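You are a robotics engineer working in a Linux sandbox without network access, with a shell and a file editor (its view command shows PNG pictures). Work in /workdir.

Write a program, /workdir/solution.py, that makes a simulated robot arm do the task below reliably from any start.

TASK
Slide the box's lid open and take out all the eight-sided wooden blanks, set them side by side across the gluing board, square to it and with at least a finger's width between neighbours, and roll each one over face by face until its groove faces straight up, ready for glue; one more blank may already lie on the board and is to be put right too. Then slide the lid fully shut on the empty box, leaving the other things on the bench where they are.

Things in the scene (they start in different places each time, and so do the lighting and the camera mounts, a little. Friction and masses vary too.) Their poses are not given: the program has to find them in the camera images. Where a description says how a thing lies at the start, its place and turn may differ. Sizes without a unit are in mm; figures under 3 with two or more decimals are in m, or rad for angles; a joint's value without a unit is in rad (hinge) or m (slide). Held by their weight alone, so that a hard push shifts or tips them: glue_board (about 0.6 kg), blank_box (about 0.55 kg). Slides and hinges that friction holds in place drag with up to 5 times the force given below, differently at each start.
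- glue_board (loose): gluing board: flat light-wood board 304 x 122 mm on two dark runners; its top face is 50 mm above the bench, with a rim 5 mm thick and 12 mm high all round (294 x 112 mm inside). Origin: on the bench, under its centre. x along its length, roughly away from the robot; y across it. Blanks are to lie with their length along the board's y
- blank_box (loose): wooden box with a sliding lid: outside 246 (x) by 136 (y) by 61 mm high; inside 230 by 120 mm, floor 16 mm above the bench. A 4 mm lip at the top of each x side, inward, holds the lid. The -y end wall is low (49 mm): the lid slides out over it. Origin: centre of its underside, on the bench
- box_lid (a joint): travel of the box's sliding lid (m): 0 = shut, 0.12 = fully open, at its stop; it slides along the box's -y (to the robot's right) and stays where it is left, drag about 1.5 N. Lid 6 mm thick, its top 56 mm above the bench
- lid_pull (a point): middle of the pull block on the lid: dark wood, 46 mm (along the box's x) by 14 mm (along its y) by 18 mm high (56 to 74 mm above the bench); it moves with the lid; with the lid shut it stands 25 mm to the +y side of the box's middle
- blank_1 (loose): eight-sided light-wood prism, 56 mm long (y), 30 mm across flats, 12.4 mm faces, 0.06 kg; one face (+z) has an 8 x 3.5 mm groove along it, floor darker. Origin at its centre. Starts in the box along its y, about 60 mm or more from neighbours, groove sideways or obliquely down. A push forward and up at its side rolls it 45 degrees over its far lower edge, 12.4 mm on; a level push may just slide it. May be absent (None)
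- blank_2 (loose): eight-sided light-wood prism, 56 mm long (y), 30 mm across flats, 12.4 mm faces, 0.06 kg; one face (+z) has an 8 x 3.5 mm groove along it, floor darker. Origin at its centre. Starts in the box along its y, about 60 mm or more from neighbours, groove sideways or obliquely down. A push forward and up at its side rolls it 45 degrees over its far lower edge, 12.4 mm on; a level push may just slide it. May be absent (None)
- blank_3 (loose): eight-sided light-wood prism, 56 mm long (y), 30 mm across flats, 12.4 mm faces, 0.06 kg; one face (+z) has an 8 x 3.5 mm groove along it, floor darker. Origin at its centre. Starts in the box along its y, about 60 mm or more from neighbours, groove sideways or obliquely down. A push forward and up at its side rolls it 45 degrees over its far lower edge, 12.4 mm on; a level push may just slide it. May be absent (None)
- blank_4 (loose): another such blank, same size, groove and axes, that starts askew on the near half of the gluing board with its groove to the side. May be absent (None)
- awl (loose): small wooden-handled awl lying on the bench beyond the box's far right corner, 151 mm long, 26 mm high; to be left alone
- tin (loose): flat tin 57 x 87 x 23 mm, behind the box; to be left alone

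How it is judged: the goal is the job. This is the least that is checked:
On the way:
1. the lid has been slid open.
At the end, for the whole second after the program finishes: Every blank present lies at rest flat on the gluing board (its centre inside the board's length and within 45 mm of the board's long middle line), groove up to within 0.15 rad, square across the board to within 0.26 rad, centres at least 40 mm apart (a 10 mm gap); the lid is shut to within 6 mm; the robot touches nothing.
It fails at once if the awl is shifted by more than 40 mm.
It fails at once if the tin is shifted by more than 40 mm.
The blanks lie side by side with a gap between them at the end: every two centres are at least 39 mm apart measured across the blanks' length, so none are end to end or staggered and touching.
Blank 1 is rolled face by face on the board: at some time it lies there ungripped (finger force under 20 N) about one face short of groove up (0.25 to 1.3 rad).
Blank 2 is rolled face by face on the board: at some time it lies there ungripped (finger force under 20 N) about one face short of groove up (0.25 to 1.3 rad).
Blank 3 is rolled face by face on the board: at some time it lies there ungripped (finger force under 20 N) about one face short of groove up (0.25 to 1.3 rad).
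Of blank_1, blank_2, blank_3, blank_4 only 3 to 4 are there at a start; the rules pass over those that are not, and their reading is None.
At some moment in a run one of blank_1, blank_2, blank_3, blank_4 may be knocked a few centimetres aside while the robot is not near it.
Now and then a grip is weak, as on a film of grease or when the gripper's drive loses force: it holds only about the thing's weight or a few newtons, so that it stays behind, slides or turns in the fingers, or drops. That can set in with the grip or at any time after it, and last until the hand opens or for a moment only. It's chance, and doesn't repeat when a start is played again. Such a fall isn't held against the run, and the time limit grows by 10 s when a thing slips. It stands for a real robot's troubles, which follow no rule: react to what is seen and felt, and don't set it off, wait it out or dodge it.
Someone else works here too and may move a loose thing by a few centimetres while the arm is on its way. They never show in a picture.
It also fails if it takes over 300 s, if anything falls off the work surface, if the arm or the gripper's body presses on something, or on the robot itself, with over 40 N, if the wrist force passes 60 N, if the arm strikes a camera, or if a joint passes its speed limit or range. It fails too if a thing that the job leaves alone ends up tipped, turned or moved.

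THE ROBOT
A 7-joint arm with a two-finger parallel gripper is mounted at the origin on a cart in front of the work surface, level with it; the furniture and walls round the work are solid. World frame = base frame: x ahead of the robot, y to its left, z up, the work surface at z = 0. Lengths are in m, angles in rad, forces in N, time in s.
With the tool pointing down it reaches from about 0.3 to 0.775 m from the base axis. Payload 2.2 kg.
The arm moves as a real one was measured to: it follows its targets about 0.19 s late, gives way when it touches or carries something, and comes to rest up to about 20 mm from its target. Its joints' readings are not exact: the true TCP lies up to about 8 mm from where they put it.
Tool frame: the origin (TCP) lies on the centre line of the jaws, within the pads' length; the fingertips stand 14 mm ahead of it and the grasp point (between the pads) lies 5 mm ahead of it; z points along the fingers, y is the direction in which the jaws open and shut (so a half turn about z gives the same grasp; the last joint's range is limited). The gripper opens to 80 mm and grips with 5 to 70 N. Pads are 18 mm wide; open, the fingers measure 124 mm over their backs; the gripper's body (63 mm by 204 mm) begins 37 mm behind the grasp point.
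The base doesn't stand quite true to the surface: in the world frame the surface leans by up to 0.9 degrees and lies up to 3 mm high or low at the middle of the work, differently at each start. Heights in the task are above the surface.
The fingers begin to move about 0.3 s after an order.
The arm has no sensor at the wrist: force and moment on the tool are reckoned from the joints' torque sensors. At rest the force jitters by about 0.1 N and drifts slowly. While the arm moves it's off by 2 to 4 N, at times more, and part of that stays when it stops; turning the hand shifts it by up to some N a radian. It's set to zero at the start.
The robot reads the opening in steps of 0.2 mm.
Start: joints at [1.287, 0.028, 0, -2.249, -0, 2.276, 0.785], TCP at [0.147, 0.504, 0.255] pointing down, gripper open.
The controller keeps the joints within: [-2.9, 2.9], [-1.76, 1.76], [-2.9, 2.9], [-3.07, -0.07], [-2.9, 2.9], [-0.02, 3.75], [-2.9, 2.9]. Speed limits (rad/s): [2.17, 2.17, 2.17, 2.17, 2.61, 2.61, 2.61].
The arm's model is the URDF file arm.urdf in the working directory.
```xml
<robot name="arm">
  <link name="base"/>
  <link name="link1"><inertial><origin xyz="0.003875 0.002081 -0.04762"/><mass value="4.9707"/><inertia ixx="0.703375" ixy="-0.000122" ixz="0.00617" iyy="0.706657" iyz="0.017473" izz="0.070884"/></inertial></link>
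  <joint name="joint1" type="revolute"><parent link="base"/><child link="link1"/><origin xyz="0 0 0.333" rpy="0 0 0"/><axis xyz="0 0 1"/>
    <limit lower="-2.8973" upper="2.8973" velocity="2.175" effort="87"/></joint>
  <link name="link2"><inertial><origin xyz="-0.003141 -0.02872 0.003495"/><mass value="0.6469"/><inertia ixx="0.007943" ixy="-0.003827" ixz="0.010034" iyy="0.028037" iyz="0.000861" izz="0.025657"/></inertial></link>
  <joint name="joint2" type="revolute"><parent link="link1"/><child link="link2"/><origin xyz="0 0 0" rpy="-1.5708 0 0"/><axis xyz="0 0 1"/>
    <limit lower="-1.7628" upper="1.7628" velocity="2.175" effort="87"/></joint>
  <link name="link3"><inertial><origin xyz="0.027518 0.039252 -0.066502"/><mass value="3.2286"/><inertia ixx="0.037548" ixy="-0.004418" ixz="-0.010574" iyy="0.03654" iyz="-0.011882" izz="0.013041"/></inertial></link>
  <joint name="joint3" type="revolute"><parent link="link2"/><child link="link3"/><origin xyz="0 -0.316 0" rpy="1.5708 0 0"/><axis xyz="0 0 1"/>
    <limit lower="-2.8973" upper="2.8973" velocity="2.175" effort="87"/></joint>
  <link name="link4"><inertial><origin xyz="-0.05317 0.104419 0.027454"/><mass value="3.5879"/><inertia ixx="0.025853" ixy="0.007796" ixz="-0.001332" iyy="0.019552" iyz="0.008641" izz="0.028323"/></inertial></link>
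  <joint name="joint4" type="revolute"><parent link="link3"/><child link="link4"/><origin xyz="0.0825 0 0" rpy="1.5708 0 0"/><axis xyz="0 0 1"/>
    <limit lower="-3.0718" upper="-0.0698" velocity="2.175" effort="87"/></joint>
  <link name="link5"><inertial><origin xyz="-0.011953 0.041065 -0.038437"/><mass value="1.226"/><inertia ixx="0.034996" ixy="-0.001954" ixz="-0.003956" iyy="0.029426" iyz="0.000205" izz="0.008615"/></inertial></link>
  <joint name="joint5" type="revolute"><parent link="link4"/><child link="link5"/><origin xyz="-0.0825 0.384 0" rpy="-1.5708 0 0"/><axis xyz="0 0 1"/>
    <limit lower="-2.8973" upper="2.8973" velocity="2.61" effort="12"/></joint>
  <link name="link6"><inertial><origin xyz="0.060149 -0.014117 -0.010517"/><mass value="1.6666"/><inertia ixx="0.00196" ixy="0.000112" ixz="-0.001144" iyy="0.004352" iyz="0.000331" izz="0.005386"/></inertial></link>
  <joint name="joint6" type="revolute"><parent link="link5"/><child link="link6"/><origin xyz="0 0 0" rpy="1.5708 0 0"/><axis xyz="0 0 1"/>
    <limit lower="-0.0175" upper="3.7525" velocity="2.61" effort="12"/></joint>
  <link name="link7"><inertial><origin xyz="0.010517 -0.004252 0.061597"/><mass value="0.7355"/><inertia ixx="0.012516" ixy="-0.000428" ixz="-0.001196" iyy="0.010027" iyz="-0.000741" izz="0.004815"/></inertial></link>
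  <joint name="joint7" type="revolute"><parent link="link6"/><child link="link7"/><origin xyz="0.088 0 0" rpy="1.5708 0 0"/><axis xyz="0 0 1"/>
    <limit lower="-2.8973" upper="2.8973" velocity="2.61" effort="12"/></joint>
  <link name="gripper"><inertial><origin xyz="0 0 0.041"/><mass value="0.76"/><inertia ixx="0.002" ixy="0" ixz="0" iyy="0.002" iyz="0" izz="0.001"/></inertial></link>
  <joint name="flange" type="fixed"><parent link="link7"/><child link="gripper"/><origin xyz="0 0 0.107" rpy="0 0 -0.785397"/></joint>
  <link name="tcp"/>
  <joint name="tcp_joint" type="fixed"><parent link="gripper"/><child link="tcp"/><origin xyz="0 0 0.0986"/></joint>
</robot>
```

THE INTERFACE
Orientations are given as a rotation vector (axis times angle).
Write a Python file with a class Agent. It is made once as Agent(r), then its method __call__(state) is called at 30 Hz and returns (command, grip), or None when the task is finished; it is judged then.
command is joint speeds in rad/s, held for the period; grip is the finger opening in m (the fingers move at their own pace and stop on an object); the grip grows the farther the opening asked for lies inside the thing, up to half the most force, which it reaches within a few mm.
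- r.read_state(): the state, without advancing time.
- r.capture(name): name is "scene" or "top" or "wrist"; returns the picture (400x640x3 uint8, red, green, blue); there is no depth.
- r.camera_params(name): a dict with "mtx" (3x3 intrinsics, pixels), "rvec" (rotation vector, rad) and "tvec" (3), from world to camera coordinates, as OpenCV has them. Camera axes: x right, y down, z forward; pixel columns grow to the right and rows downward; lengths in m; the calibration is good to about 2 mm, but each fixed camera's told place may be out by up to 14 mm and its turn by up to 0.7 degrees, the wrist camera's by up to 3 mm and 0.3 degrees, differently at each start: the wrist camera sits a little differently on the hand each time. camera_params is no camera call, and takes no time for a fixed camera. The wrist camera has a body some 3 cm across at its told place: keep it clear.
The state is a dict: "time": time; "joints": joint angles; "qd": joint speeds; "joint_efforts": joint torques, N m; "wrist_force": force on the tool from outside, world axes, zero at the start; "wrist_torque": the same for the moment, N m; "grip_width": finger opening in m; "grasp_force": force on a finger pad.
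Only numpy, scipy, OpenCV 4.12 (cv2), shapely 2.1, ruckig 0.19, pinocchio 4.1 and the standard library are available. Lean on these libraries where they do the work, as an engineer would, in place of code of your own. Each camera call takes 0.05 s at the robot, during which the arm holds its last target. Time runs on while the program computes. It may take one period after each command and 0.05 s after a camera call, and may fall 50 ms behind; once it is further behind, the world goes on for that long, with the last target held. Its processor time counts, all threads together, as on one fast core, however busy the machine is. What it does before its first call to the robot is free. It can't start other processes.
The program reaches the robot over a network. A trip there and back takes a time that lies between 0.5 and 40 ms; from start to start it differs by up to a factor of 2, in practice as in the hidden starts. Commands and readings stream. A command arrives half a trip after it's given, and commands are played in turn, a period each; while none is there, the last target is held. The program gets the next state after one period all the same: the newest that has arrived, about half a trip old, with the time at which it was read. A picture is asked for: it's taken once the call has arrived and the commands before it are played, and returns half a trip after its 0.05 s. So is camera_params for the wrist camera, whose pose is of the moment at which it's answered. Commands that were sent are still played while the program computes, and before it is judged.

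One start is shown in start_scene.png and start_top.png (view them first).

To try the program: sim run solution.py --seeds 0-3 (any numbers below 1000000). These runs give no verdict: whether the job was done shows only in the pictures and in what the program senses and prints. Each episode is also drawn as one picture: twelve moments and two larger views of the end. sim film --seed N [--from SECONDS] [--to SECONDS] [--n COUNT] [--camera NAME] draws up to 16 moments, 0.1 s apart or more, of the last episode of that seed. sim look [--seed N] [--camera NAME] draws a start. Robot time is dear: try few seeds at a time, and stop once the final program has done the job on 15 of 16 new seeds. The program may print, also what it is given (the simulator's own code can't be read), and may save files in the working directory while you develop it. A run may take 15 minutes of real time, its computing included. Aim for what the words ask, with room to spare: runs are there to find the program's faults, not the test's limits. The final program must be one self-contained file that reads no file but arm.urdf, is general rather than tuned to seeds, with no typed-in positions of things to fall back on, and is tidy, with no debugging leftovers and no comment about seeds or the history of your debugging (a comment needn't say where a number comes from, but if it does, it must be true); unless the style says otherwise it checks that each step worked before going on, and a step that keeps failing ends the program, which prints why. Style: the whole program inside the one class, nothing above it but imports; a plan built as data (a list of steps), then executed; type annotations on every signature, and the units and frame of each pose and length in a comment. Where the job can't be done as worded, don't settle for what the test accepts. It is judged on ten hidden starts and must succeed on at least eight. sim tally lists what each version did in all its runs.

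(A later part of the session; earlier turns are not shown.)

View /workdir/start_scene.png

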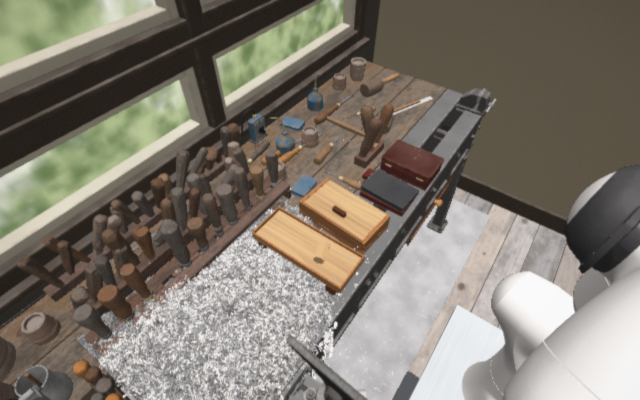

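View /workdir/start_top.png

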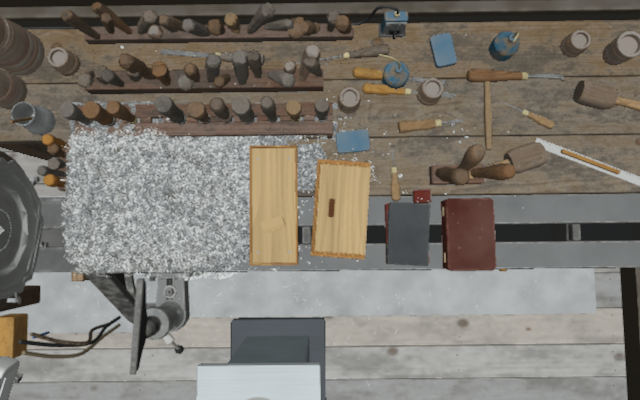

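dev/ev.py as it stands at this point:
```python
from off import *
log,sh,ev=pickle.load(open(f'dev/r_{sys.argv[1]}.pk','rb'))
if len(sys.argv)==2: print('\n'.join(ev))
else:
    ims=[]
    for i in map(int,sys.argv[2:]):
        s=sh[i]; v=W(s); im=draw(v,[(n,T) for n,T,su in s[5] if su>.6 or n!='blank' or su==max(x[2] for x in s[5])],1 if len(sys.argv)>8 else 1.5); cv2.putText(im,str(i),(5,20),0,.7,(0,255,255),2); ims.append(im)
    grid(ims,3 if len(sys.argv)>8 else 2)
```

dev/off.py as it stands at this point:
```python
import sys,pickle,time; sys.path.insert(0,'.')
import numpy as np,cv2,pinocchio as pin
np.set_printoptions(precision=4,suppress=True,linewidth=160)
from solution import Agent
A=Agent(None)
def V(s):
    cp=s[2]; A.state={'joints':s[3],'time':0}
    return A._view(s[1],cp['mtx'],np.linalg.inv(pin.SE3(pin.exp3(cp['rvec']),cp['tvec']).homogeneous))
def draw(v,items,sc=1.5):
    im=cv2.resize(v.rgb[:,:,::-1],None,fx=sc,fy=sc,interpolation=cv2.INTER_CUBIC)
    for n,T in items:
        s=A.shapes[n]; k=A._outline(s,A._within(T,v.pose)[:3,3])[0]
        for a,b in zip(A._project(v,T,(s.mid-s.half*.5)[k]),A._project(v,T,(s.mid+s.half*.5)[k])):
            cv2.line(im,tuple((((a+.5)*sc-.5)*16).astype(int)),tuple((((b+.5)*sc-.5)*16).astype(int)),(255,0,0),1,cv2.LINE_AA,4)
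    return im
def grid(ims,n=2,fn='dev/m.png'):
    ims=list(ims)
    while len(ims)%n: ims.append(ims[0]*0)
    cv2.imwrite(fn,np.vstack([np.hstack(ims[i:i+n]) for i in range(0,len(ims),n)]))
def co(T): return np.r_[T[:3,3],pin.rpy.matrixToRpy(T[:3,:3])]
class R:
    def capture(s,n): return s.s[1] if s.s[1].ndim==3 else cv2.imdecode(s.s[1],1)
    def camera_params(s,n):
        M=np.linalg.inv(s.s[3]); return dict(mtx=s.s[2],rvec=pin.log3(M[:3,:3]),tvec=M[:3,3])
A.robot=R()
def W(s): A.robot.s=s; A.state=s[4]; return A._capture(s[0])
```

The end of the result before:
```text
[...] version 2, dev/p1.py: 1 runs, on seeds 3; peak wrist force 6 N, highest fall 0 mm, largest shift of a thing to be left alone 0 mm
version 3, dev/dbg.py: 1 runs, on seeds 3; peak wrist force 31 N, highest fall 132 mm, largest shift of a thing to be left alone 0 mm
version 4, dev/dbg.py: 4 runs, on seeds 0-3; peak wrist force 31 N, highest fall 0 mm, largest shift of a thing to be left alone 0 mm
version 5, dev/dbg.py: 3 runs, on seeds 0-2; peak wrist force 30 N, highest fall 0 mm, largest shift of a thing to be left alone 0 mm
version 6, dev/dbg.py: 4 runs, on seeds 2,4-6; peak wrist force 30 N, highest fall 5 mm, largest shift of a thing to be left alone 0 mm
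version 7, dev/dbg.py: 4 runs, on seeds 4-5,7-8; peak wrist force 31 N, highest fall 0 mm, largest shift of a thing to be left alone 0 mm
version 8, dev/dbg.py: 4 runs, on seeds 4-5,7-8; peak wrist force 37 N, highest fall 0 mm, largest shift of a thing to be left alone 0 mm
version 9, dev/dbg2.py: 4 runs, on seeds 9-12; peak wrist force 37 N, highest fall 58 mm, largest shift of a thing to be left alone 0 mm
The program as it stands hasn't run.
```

```bash
cd /workdir && sed -n 745,795p solution.py; python dev/ev.py 166776 | head -30; python dev/ev.py 166776 1 2 3 4 5 6
```

View /workdir/dev/m.png

```text
    def _cover(self, view: View, pose: np.ndarray, *ranges: Sequence[float]) -> np.ndarray:
        """Picture that is 1 where a cuboid appears; ranges are its x, y and z (m) in the frame pose (world, m)."""
        corners = self._project(view, pose, np.array(list(product(*ranges))))
        return cv2.fillConvexPoly(np.zeros_like(view.clear), cv2.convexHull(np.rint(corners).astype(np.int32)), 1)

    def _past_load(self, view: View) -> View:
        """The view without the part that a gripped blank hides."""
        half = self.state["grip_width"] / 2
        if half < self.opening / 2 + 0.002:
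            return view
        reach = self.HALF_LENGTH + 0.01 if half < 0.02 else self.RADIUS + 0.003
        load = self._cover(view, self._hand(), (-reach, reach), (-half - 0.002, half + 0.002), (-0.01, 0.022))
        return replace(view, clear=view.clear * (1 - load))

    def _past_walls(self, view: View, place: np.ndarray) -> View:
        """The view cut down to the opening of the board's rim or the box's walls, whichever is nearer place (world, m)."""
        if np.linalg.norm(self._within(self.board, place)[1, 3]) < np.linalg.norm(self._within(self.box, place)[1, 3]):
            frame, (x, y), z = self.board, self.BOARD_INSIDE, self.RIM
        else:
            frame, (x, y), z = self.box, self.BOX_MOUTH, self.BOX_TOP
        return replace(view, clear=view.clear * self._cover(view, frame, (-x, x), (-y, y - 0.001), [z]))

    def _look(self) -> Generator:
        """Return a wrist picture taken at rest."""
        yield from self._settle()
        return self._capture("wrist")

    def _project(self, view: View, pose: np.ndarray, points: np.ndarray) -> np.ndarray:
        """Pixels of points (m) given in the frame pose (world, m)."""
        seen = self._within(view.pose, pose)
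        rays = (points @ seen[:3, :3].T + seen[:3, 3]) @ view.mtx.T
        return rays[..., :2] / rays[..., 2:]

    @staticmethod
    def _sample(channel: np.ndarray, pixels: np.ndarray) -> np.ndarray:
        values = cv2.remap(channel, pixels.astype(np.float32), None, cv2.INTER_LINEAR, borderMode=cv2.BORDER_REPLICATE)
        return values.reshape(*pixels.shape[:2], -1).astype(float)

    @staticmethod
    def _outline(shape: Shape, eye: np.ndarray) -> tuple[np.ndarray, np.ndarray]:
        """Which pieces show as edges from eye (m, the shape's frame), and which of them border an upright face.

        Upright faces are dark in any light; faces that look upwards may all be as light as the board.
        """
        sight = (eye - shape.mid) / np.linalg.norm(eye - shape.mid, axis=1, keepdims=True)
        facing = np.einsum("nki,ni->nk", shape.faces, sight)
        upright = np.any((facing > 0.12) & (np.abs(shape.faces[:, :, 2]) < 0.1), 1)
        return upright | (np.sum(facing > 0, 1) == 1), upright

    def _scan(self, view: View, shape: Shape, frame: np.ndarray, extent: tuple[float, float],
              yaws: Sequence[float], cell: float, count: int = 1) -> list[np.ndarray]:
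0.0 SAY done: find the box and the board
2.5 #1 board [ 0.5533 -0.0264  0.0491 -0.0156 -0.0171 -0.0926] 1.00
2.5 #1   blank(board) [-0.0883  0.0014  0.     -0.1461] groove -2 [0.83] hand [ 56.6873  66.6056 181.6312]
4.7 #2 box [ 0.5594 -0.2097 -0.0024 -0.0206 -0.016  -0.0316] 1.00
4.7 #2 lid [ 0.5588 -0.2287 -0.002  -0.0206 -0.016  -0.0316] 1.00
6.4 #3 fingers [ 0.56   -0.1955  0.1004 -0.015   0.0201  1.539 ] 0.88
6.4 SAY done: calibrate the wrist camera
8.0 #4 box [ 0.5578 -0.2057 -0.0007 -0.0205 -0.0161 -0.0316] 1.00
8.0 #4 lid [ 0.5573 -0.2248 -0.0004 -0.0205 -0.0161 -0.0316] 1.00
9.8 #5 lid [ 0.5581 -0.2219 -0.0004 -0.0206 -0.016  -0.027 ] 0.44
9.8 SAY slide the lid open: the box has been moved
11.4 #6 box [ 0.558  -0.2057 -0.0007 -0.02   -0.0161 -0.0322] 1.00
11.4 #6 lid [ 0.5575 -0.2247 -0.0003 -0.02   -0.0161 -0.0322] 1.00
13.2 #7 lid [ 0.5581 -0.2219 -0.0004 -0.02   -0.016  -0.0283] 0.38
13.2 SAY slide the lid open: the box has been moved
14.8 #8 box [ 0.5581 -0.2055 -0.0007 -0.0208 -0.0161 -0.031 ] 1.00
14.8 #8 lid [ 0.5575 -0.2246 -0.0003 -0.0208 -0.0161 -0.031 ] 1.00
16.7 #9 lid [ 0.5581 -0.2219 -0.0003 -0.0209 -0.016  -0.0268] 0.44
16.7 SAY slide the lid open: the box has been moved
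18.3 #10 box [ 0.558  -0.2057 -0.0007 -0.0209 -0.0161 -0.032 ] 1.00
18.3 #10 lid [ 0.5574 -0.2248 -0.0003 -0.0209 -0.0161 -0.032 ] 1.00
20.2 #11 lid [ 0.5581 -0.2219 -0.0004 -0.0209 -0.016  -0.0276] 0.41
20.2 SAY slide the lid open: the box has been moved
21.8 #12 box [ 0.558  -0.2056 -0.0007 -0.0205 -0.0161 -0.0315] 1.00
21.8 #12 lid [ 0.5575 -0.2246 -0.0003 -0.0205 -0.0161 -0.0315] 1.00
23.7 #13 lid [ 0.5579 -0.2221 -0.0004 -0.0205 -0.0162 -0.0362] 0.44
23.7 SAY slide the lid open: the box has been moved
25.2 #14 box [ 0.558  -0.2055 -0.0007 -0.0204 -0.0161 -0.0309] 1.00
25.2 #14 lid [ 0.5576 -0.2245 -0.0003 -0.0204 -0.0161 -0.0309] 1.00
27.1 #15 lid [ 0.5581 -0.2218 -0.0004 -0.0204 -0.0161 -0.0282] 0.50
```

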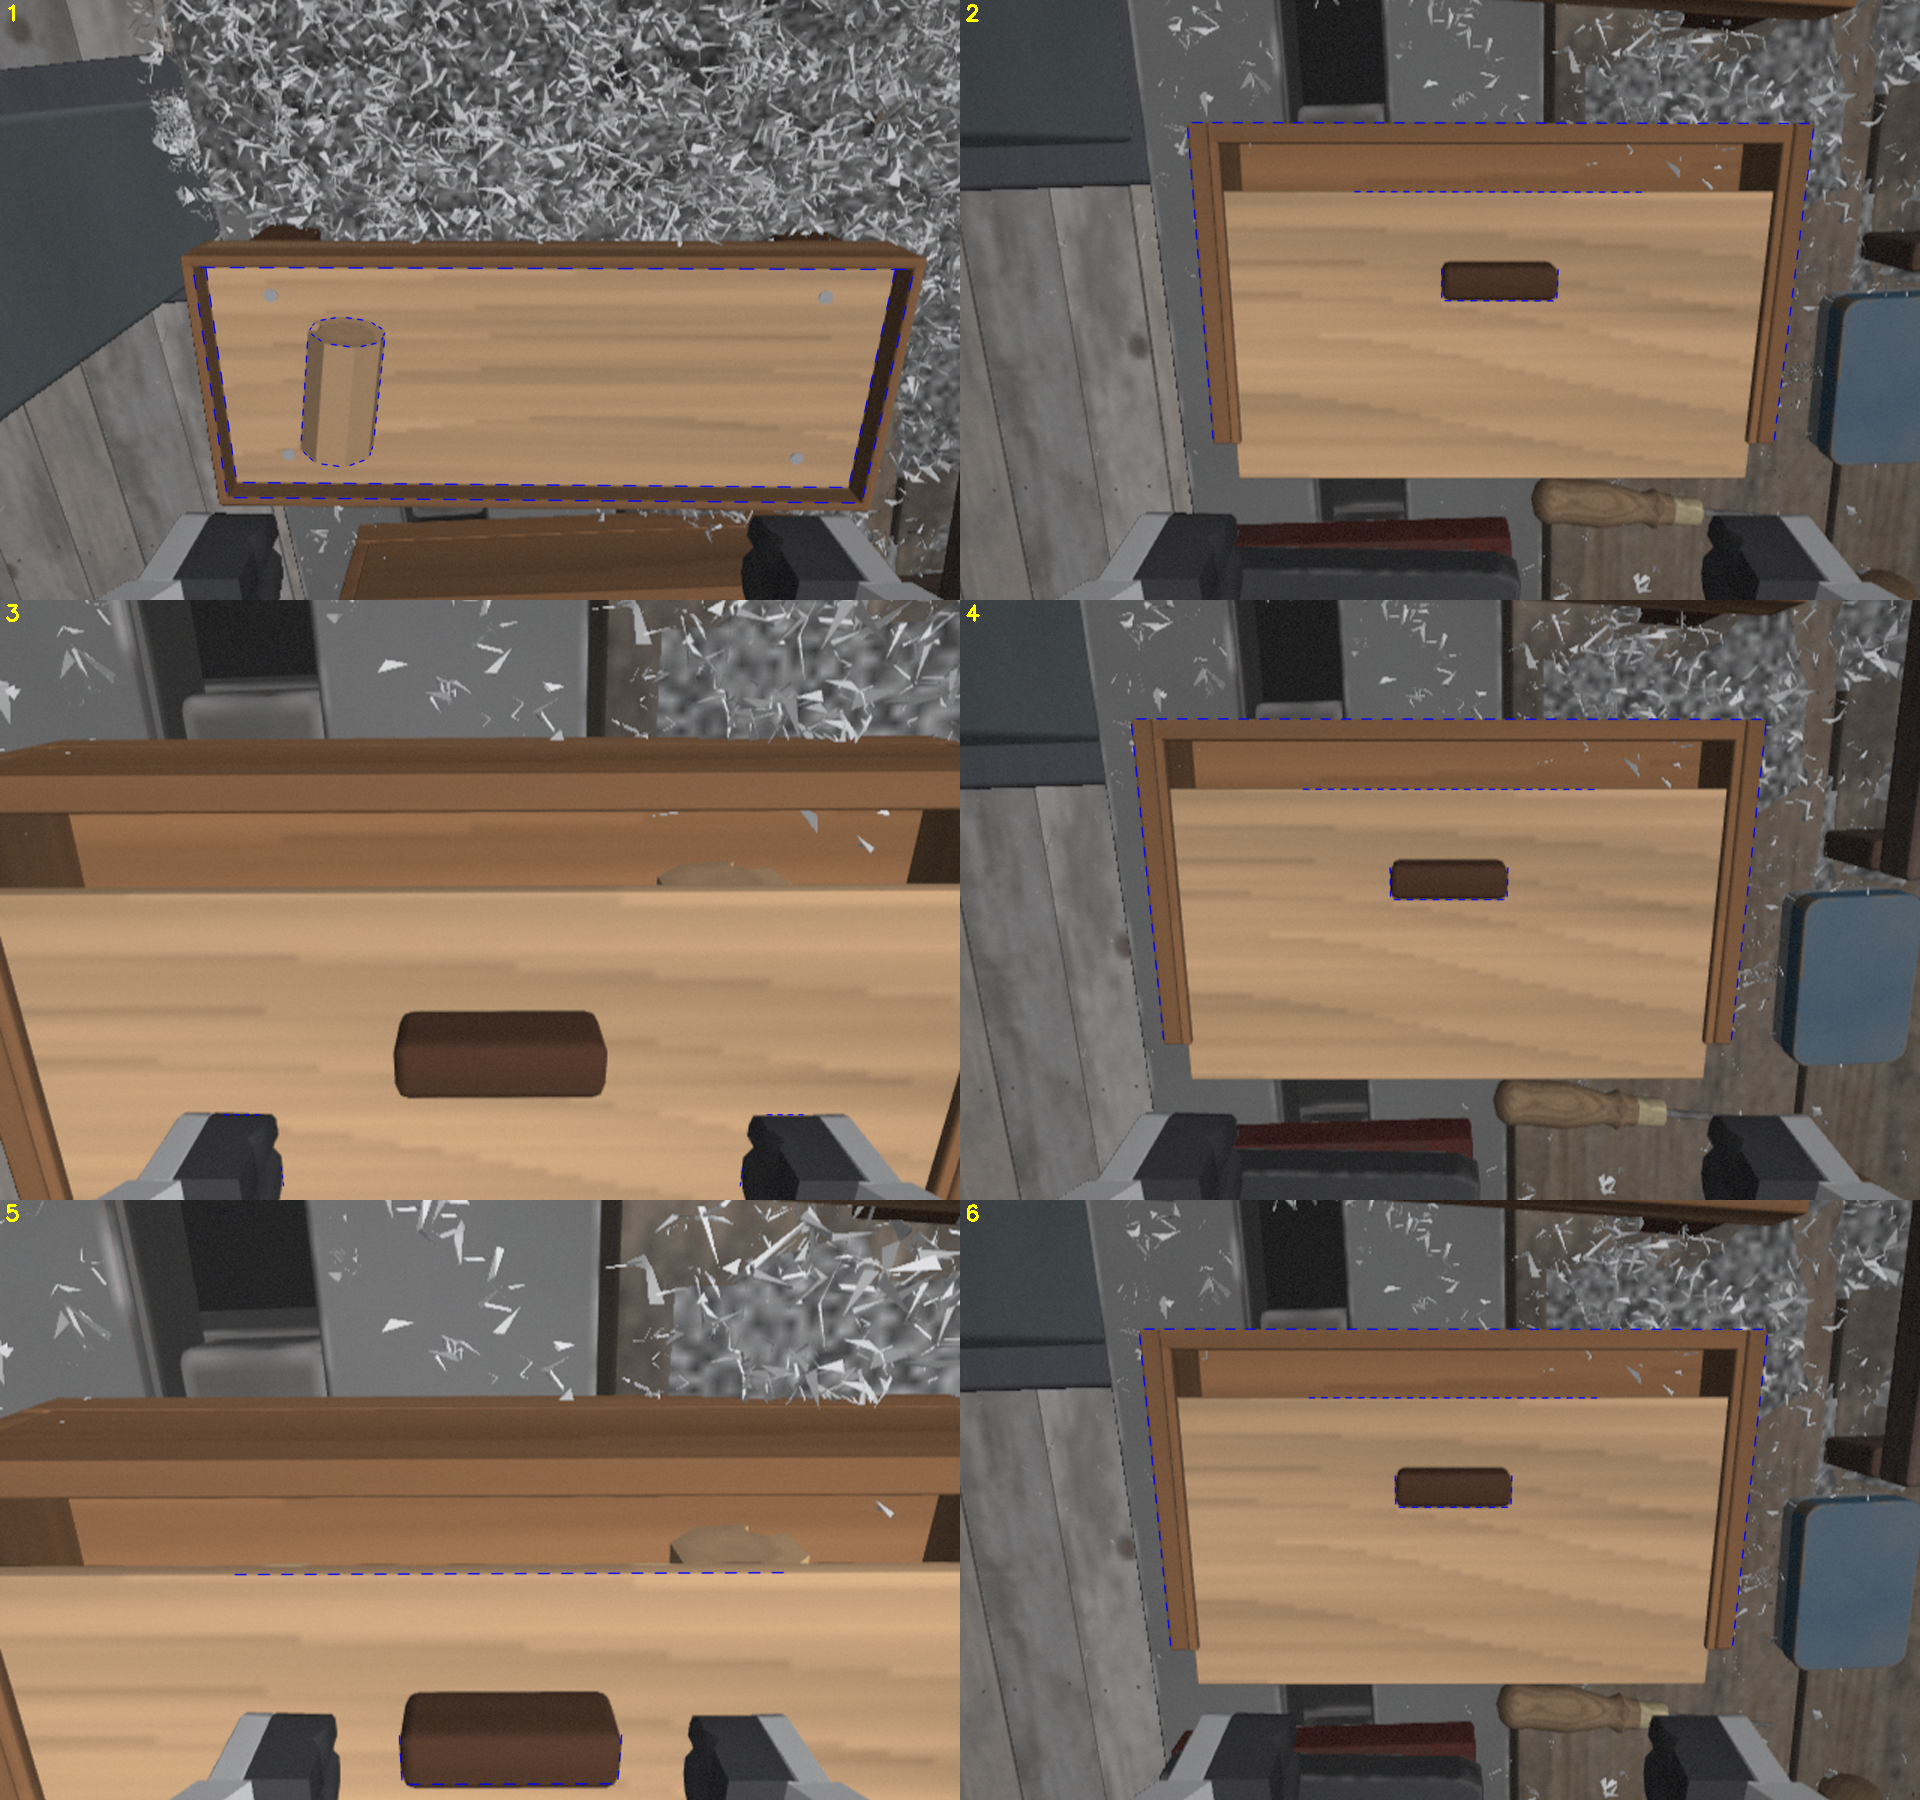

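```bash
cd /workdir && ls dev/old; cat > dev/t9.py <<'E'
from off import *
import glob
for fn in sorted(glob.glob('dev/r_*.pk')+glob.glob('dev/old/r_*.pk')):
  log,sh,ev=pickle.load(open(fn,'rb')); last=None; o=[]
  for i,s in enumerate(sh):
    L=[x for x in s[5] if x[0]=='lid']
    if not L: continue
    v=W(s)
    if A._hand()[2,3]>.2: last=L[0][1]; continue
    r=[]
    for sp in ((0.003, 0.005, 0, 0, 0, 0.01),(0.003, 0.005, 0.003, 0, 0, 0.01)):
      T,su=A._fit(v,A.shapes['lid'],last,sp,20); r.append(f'{A._within(last,T)[:3,3]*1e3} {su:.2f}')
    o.append(f'  #{i} '+' | '.join(r))
  print(fn); print('\n'.join(o[:4]))
E
python dev/t9.py
```

```text
m_r_142628.pk
m_r_149217.pk
m_r_161247.pk
m_r_181786.pk
n_r_142628.pk
n_r_149217.pk
n_r_161247.pk
n_r_181786.pk
r_140470.pk
r_142628.pk
r_145464.pk
r_147056.pk
r_149217.pk
r_161369.pk
r_190176.pk
dev/old/r_140470.pk
  #5 [ 1.2692  2.7216 -0.    ] 0.72 | [0.7451 3.8686 2.2389] 0.70
  #52 [0.0914 2.5715 0.    ] 0.76 | [0.4355 3.1696 1.1019] 0.71
dev/old/r_142628.pk
  #5 [1.4845 3.3161 0.    ] 0.75 | [1.1956 4.1673 1.7783] 0.71
dev/old/r_145464.pk
  #5 [1.8498 2.8734 0.    ] 0.75 | [1.5285 3.6519 1.5694] 0.71
  #34 [0.4449 3.0984 0.    ] 0.81 | [0.1452 3.3685 0.4913] 0.71
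dev/old/r_147056.pk
  #5 [2.4671 3.0636 0.    ] 0.75 | [1.9497 4.0757 1.9984] 0.71
dev/old/r_149217.pk
  #5 [0.8979 1.7574 0.    ] 0.90 | [ 0.9643  1.3427 -0.8045] 1.00
dev/old/r_161369.pk
  #5 [1.6728 2.6493 0.    ] 0.75 | [1.5879 3.3835 1.469 ] 0.62
  #42 [ 0.0566  2.8831 -0.    ] 0.62 | [0.0744 2.902  0.0316] 0.62
dev/old/r_190176.pk
  #5 [1.5374 3.2594 0.    ] 0.75 | [0.9935 4.2922 2.0754] 0.71
  #52 [0.1338 3.0767 0.    ] 0.88 | [-0.2861  3.5157  0.8351] 0.71
dev/r_147201.pk
  #6 [1.6962 1.0118 0.    ] 0.62 | [ 1.9368  0.013  -1.9735] 0.78
  #9 [1.3051 2.5954 0.    ] 0.78 | [0.905 3.34  1.476] 0.71
dev/r_160788.pk
  #6 [2.1752 2.7687 0.    ] 0.75 | [2.111  3.6354 1.725 ] 0.62
  #9 [1.7758 2.8446 0.    ] 0.78 | [1.4879 3.5211 1.3401] 0.71
dev/r_166776.pk
  #5 [0.7703 2.9277 0.    ] 0.44 | [1.0481 4.0102 2.1403] 0.60
  #7 [ 0.1086  2.2926 -0.    ] 0.41 | [0.0845 3.8822 2.0169] 0.57
  #9 [ 0.4968  2.6249 -0.    ] 0.44 | [0.0041 3.6758 2.0271] 0.56
  #11 [ 0.549   2.9515 -0.    ] 0.41 | [0.4875 3.9447 1.9592] 0.51
dev/r_173990.pk
  #6 [ 1.6457  3.1531 -0.    ] 0.75 | [1.8166 4.0683 1.878 ] 0.71
  #9 [1.4302 2.7323 0.    ] 0.75 | [1.3005 3.5713 1.7188] 0.62
```

```bash
cd /workdir && cat > dev/t9.py <<'E'
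from off import *
import glob,copy
from dataclasses import replace
D=[]
for fn in sorted(glob.glob('dev/r_*.pk')+glob.glob('dev/old/r_*.pk')):
  log,sh,ev=pickle.load(open(fn,'rb')); last=None; n=0
  for i,s in enumerate(sh):
    L=[x for x in s[5] if x[0]=='lid']
    if not L: continue
    v=W(s)
    if A._hand()[2,3]>.2: last=L[0][1]; vf=v; continue
    n+=1
    if n<3: D.append((v,last,vf))
S=A.shapes['lid']; pull=S.mid[:,2]>.06
for dz in (0,.0007,.0014):
 for dy in (0,.001,-.001):
  for con in (.15,.08):
   for sz in (0,.002):
    m=S.mid.copy(); m[pull,2]+=dz; m[~pull,1]+=dy; sh=replace(S,mid=m,contrast=con)
    r=[A._fit(v,sh,l,(0.003, 0.005, sz, 0, 0, 0.01),20) for v,l,_ in D]; f=[A._fit(v,sh,l,(0.002, 0.004, 0, 0, 0, 0),4)[1] for _,l,v in D]
    su=np.array([x[1] for x in r]); p=np.array([A._within(d[1],x[0])[:3,3] for d,x in zip(D,r)])*1e3
    print(dz,dy,con,sz,'min %.2f mean %.2f far %.2f'%(su.min(),su.mean(),min(f)),p.mean(0).round(1),p.std(0).round(1))
E
python dev/t9.py
```

```text
0 0 0.15 0 min 0.41 mean 0.72 far 0.55 [ 1.2  2.7 -0. ] [0.7 0.5 0. ]
0 0 0.15 0.002 min 0.57 mean 0.70 far 0.55 [1.  3.4 1.2] [0.7 1.  1.1]
0 0 0.08 0 min 0.62 mean 0.76 far 0.94 [1.2 2.7 0. ] [0.7 0.5 0. ]
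0 0 0.08 0.002 min 0.52 mean 0.71 far 0.94 [1.1 3.3 1.2] [0.7 1.  1.1]
0 0.001 0.15 0 min 0.60 mean 0.85 far 0.33 [ 1.2  1.8 -0. ] [0.7 0.5 0. ]
0 0.001 0.15 0.002 min 0.48 mean 0.91 far 0.33 [ 1.3  1.3 -0.9] [0.7 1.  1.1]
0 0.001 0.08 0 min 0.60 mean 0.89 far 0.75 [ 1.2  1.8 -0. ] [0.7 0.5 0. ]
0 0.001 0.08 0.002 min 0.52 mean 0.95 far 0.75 [ 1.3  1.3 -0.9] [0.7 1.  1.1]
0 -0.001 0.15 0 min 0.36 mean 0.69 far 0.55 [ 1.2  3.8 -0. ] [0.7 0.5 0. ]
0 -0.001 0.15 0.002 min 0.47 mean 0.64 far 0.55 [1.4 5.5 3.5] [0.7 1.  1.1]
0 -0.001 0.08 0 min 0.60 mean 0.74 far 0.72 [1.2 3.8 0. ] [0.7 0.5 0. ]
0 -0.001 0.08 0.002 min 0.52 mean 0.68 far 0.72 [1.5 5.5 3.5] [0.7 1.  1.1]
0.0007 0 0.15 0 min 0.35 mean 0.79 far 0.55 [ 1.2  2.8 -0. ] [0.7 0.5 0. ]
0.0007 0 0.15 0.002 min 0.67 mean 0.81 far 0.55 [ 1.2  2.6 -0.3] [0.7 1.  1. ]
0.0007 0 0.08 0 min 0.60 mean 0.83 far 0.94 [1.2 2.8 0. ] [0.6 0.5 0. ]
0.0007 0 0.08 0.002 min 0.71 mean 0.81 far 0.94 [ 1.2  2.6 -0.3] [0.7 1.  1. ]
0.0007 0.001 0.15 0 min 0.44 mean 0.63 far 0.33 [ 1.1  1.8 -0. ] [0.8 0.6 0. ]
0.0007 0.001 0.15 0.002 min 0.48 mean 0.92 far 0.33 [ 1.3  0.7 -2.3] [0.7 1.  1.1]
0.0007 0.001 0.08 0 min 0.50 mean 0.66 far 0.74 [1.2 1.8 0. ] [0.7 0.6 0. ]
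0.0007 0.001 0.08 0.002 min 0.52 mean 0.95 far 0.74 [ 1.3  0.7 -2.3] [0.7 1.  1.1]
0.0007 -0.001 0.15 0 min 0.29 mean 0.67 far 0.50 [ 1.2  3.7 -0. ] [0.6 0.5 0. ]
0.0007 -0.001 0.15 0.002 min 0.53 mean 0.72 far 0.50 [1.2 4.7 2. ] [0.8 1.  1.1]
0.0007 -0.001 0.08 0 min 0.50 mean 0.71 far 0.79 [1.2 3.8 0. ] [0.6 0.5 0. ]
0.0007 -0.001 0.08 0.002 min 0.42 mean 0.71 far 0.79 [1.2 4.7 2. ] [0.9 1.  1.1]
0.0014 0 0.15 0 min 0.33 mean 0.65 far 0.50 [1.  2.8 0. ] [0.8 0.6 0. ]
0.0014 0 0.15 0.002 min 0.55 mean 0.91 far 0.50 [ 1.3  1.9 -1.7] [0.7 1.  1.1]
0.0014 0 0.08 0 min 0.33 mean 0.66 far 0.74 [1.  2.8 0. ] [0.8 0.6 0. ]
0.0014 0 0.08 0.002 min 0.71 mean 0.96 far 0.74 [ 1.3  2.  -1.7] [0.7 1.  1.1]
0.0014 0.001 0.15 0 min 0.29 mean 0.55 far 0.33 [ 1.   1.8 -0. ] [0.8 0.5 0. ]
0.0014 0.001 0.15 0.002 min 0.48 mean 0.81 far 0.33 [ 1.4 -0.  -3.7] [0.7 1.1 1.2]
0.0014 0.001 0.08 0 min 0.50 mean 0.58 far 0.69 [ 1.   1.8 -0. ] [0.8 0.5 0. ]
0.0014 0.001 0.08 0.002 min 0.52 mean 0.84 far 0.69 [ 1.4 -0.  -3.7] [0.7 1.1 1.1]
0.0014 -0.001 0.15 0 min 0.41 mean 0.58 far 0.52 [ 1.2  3.7 -0. ] [0.6 0.5 0. ]
0.0014 -0.001 0.15 0.002 min 0.29 mean 0.69 far 0.52 [0.9 4.  0.6] [0.6 1.  1.1]
0.0014 -0.001 0.08 0 min 0.42 mean 0.63 far 0.81 [ 1.2  3.7 -0. ] [0.6 0.5 0. ]
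0.0014 -0.001 0.08 0.002 min 0.42 mean 0.69 far 0.81 [1.  4.  0.6] [0.8 1.  1.1]
```

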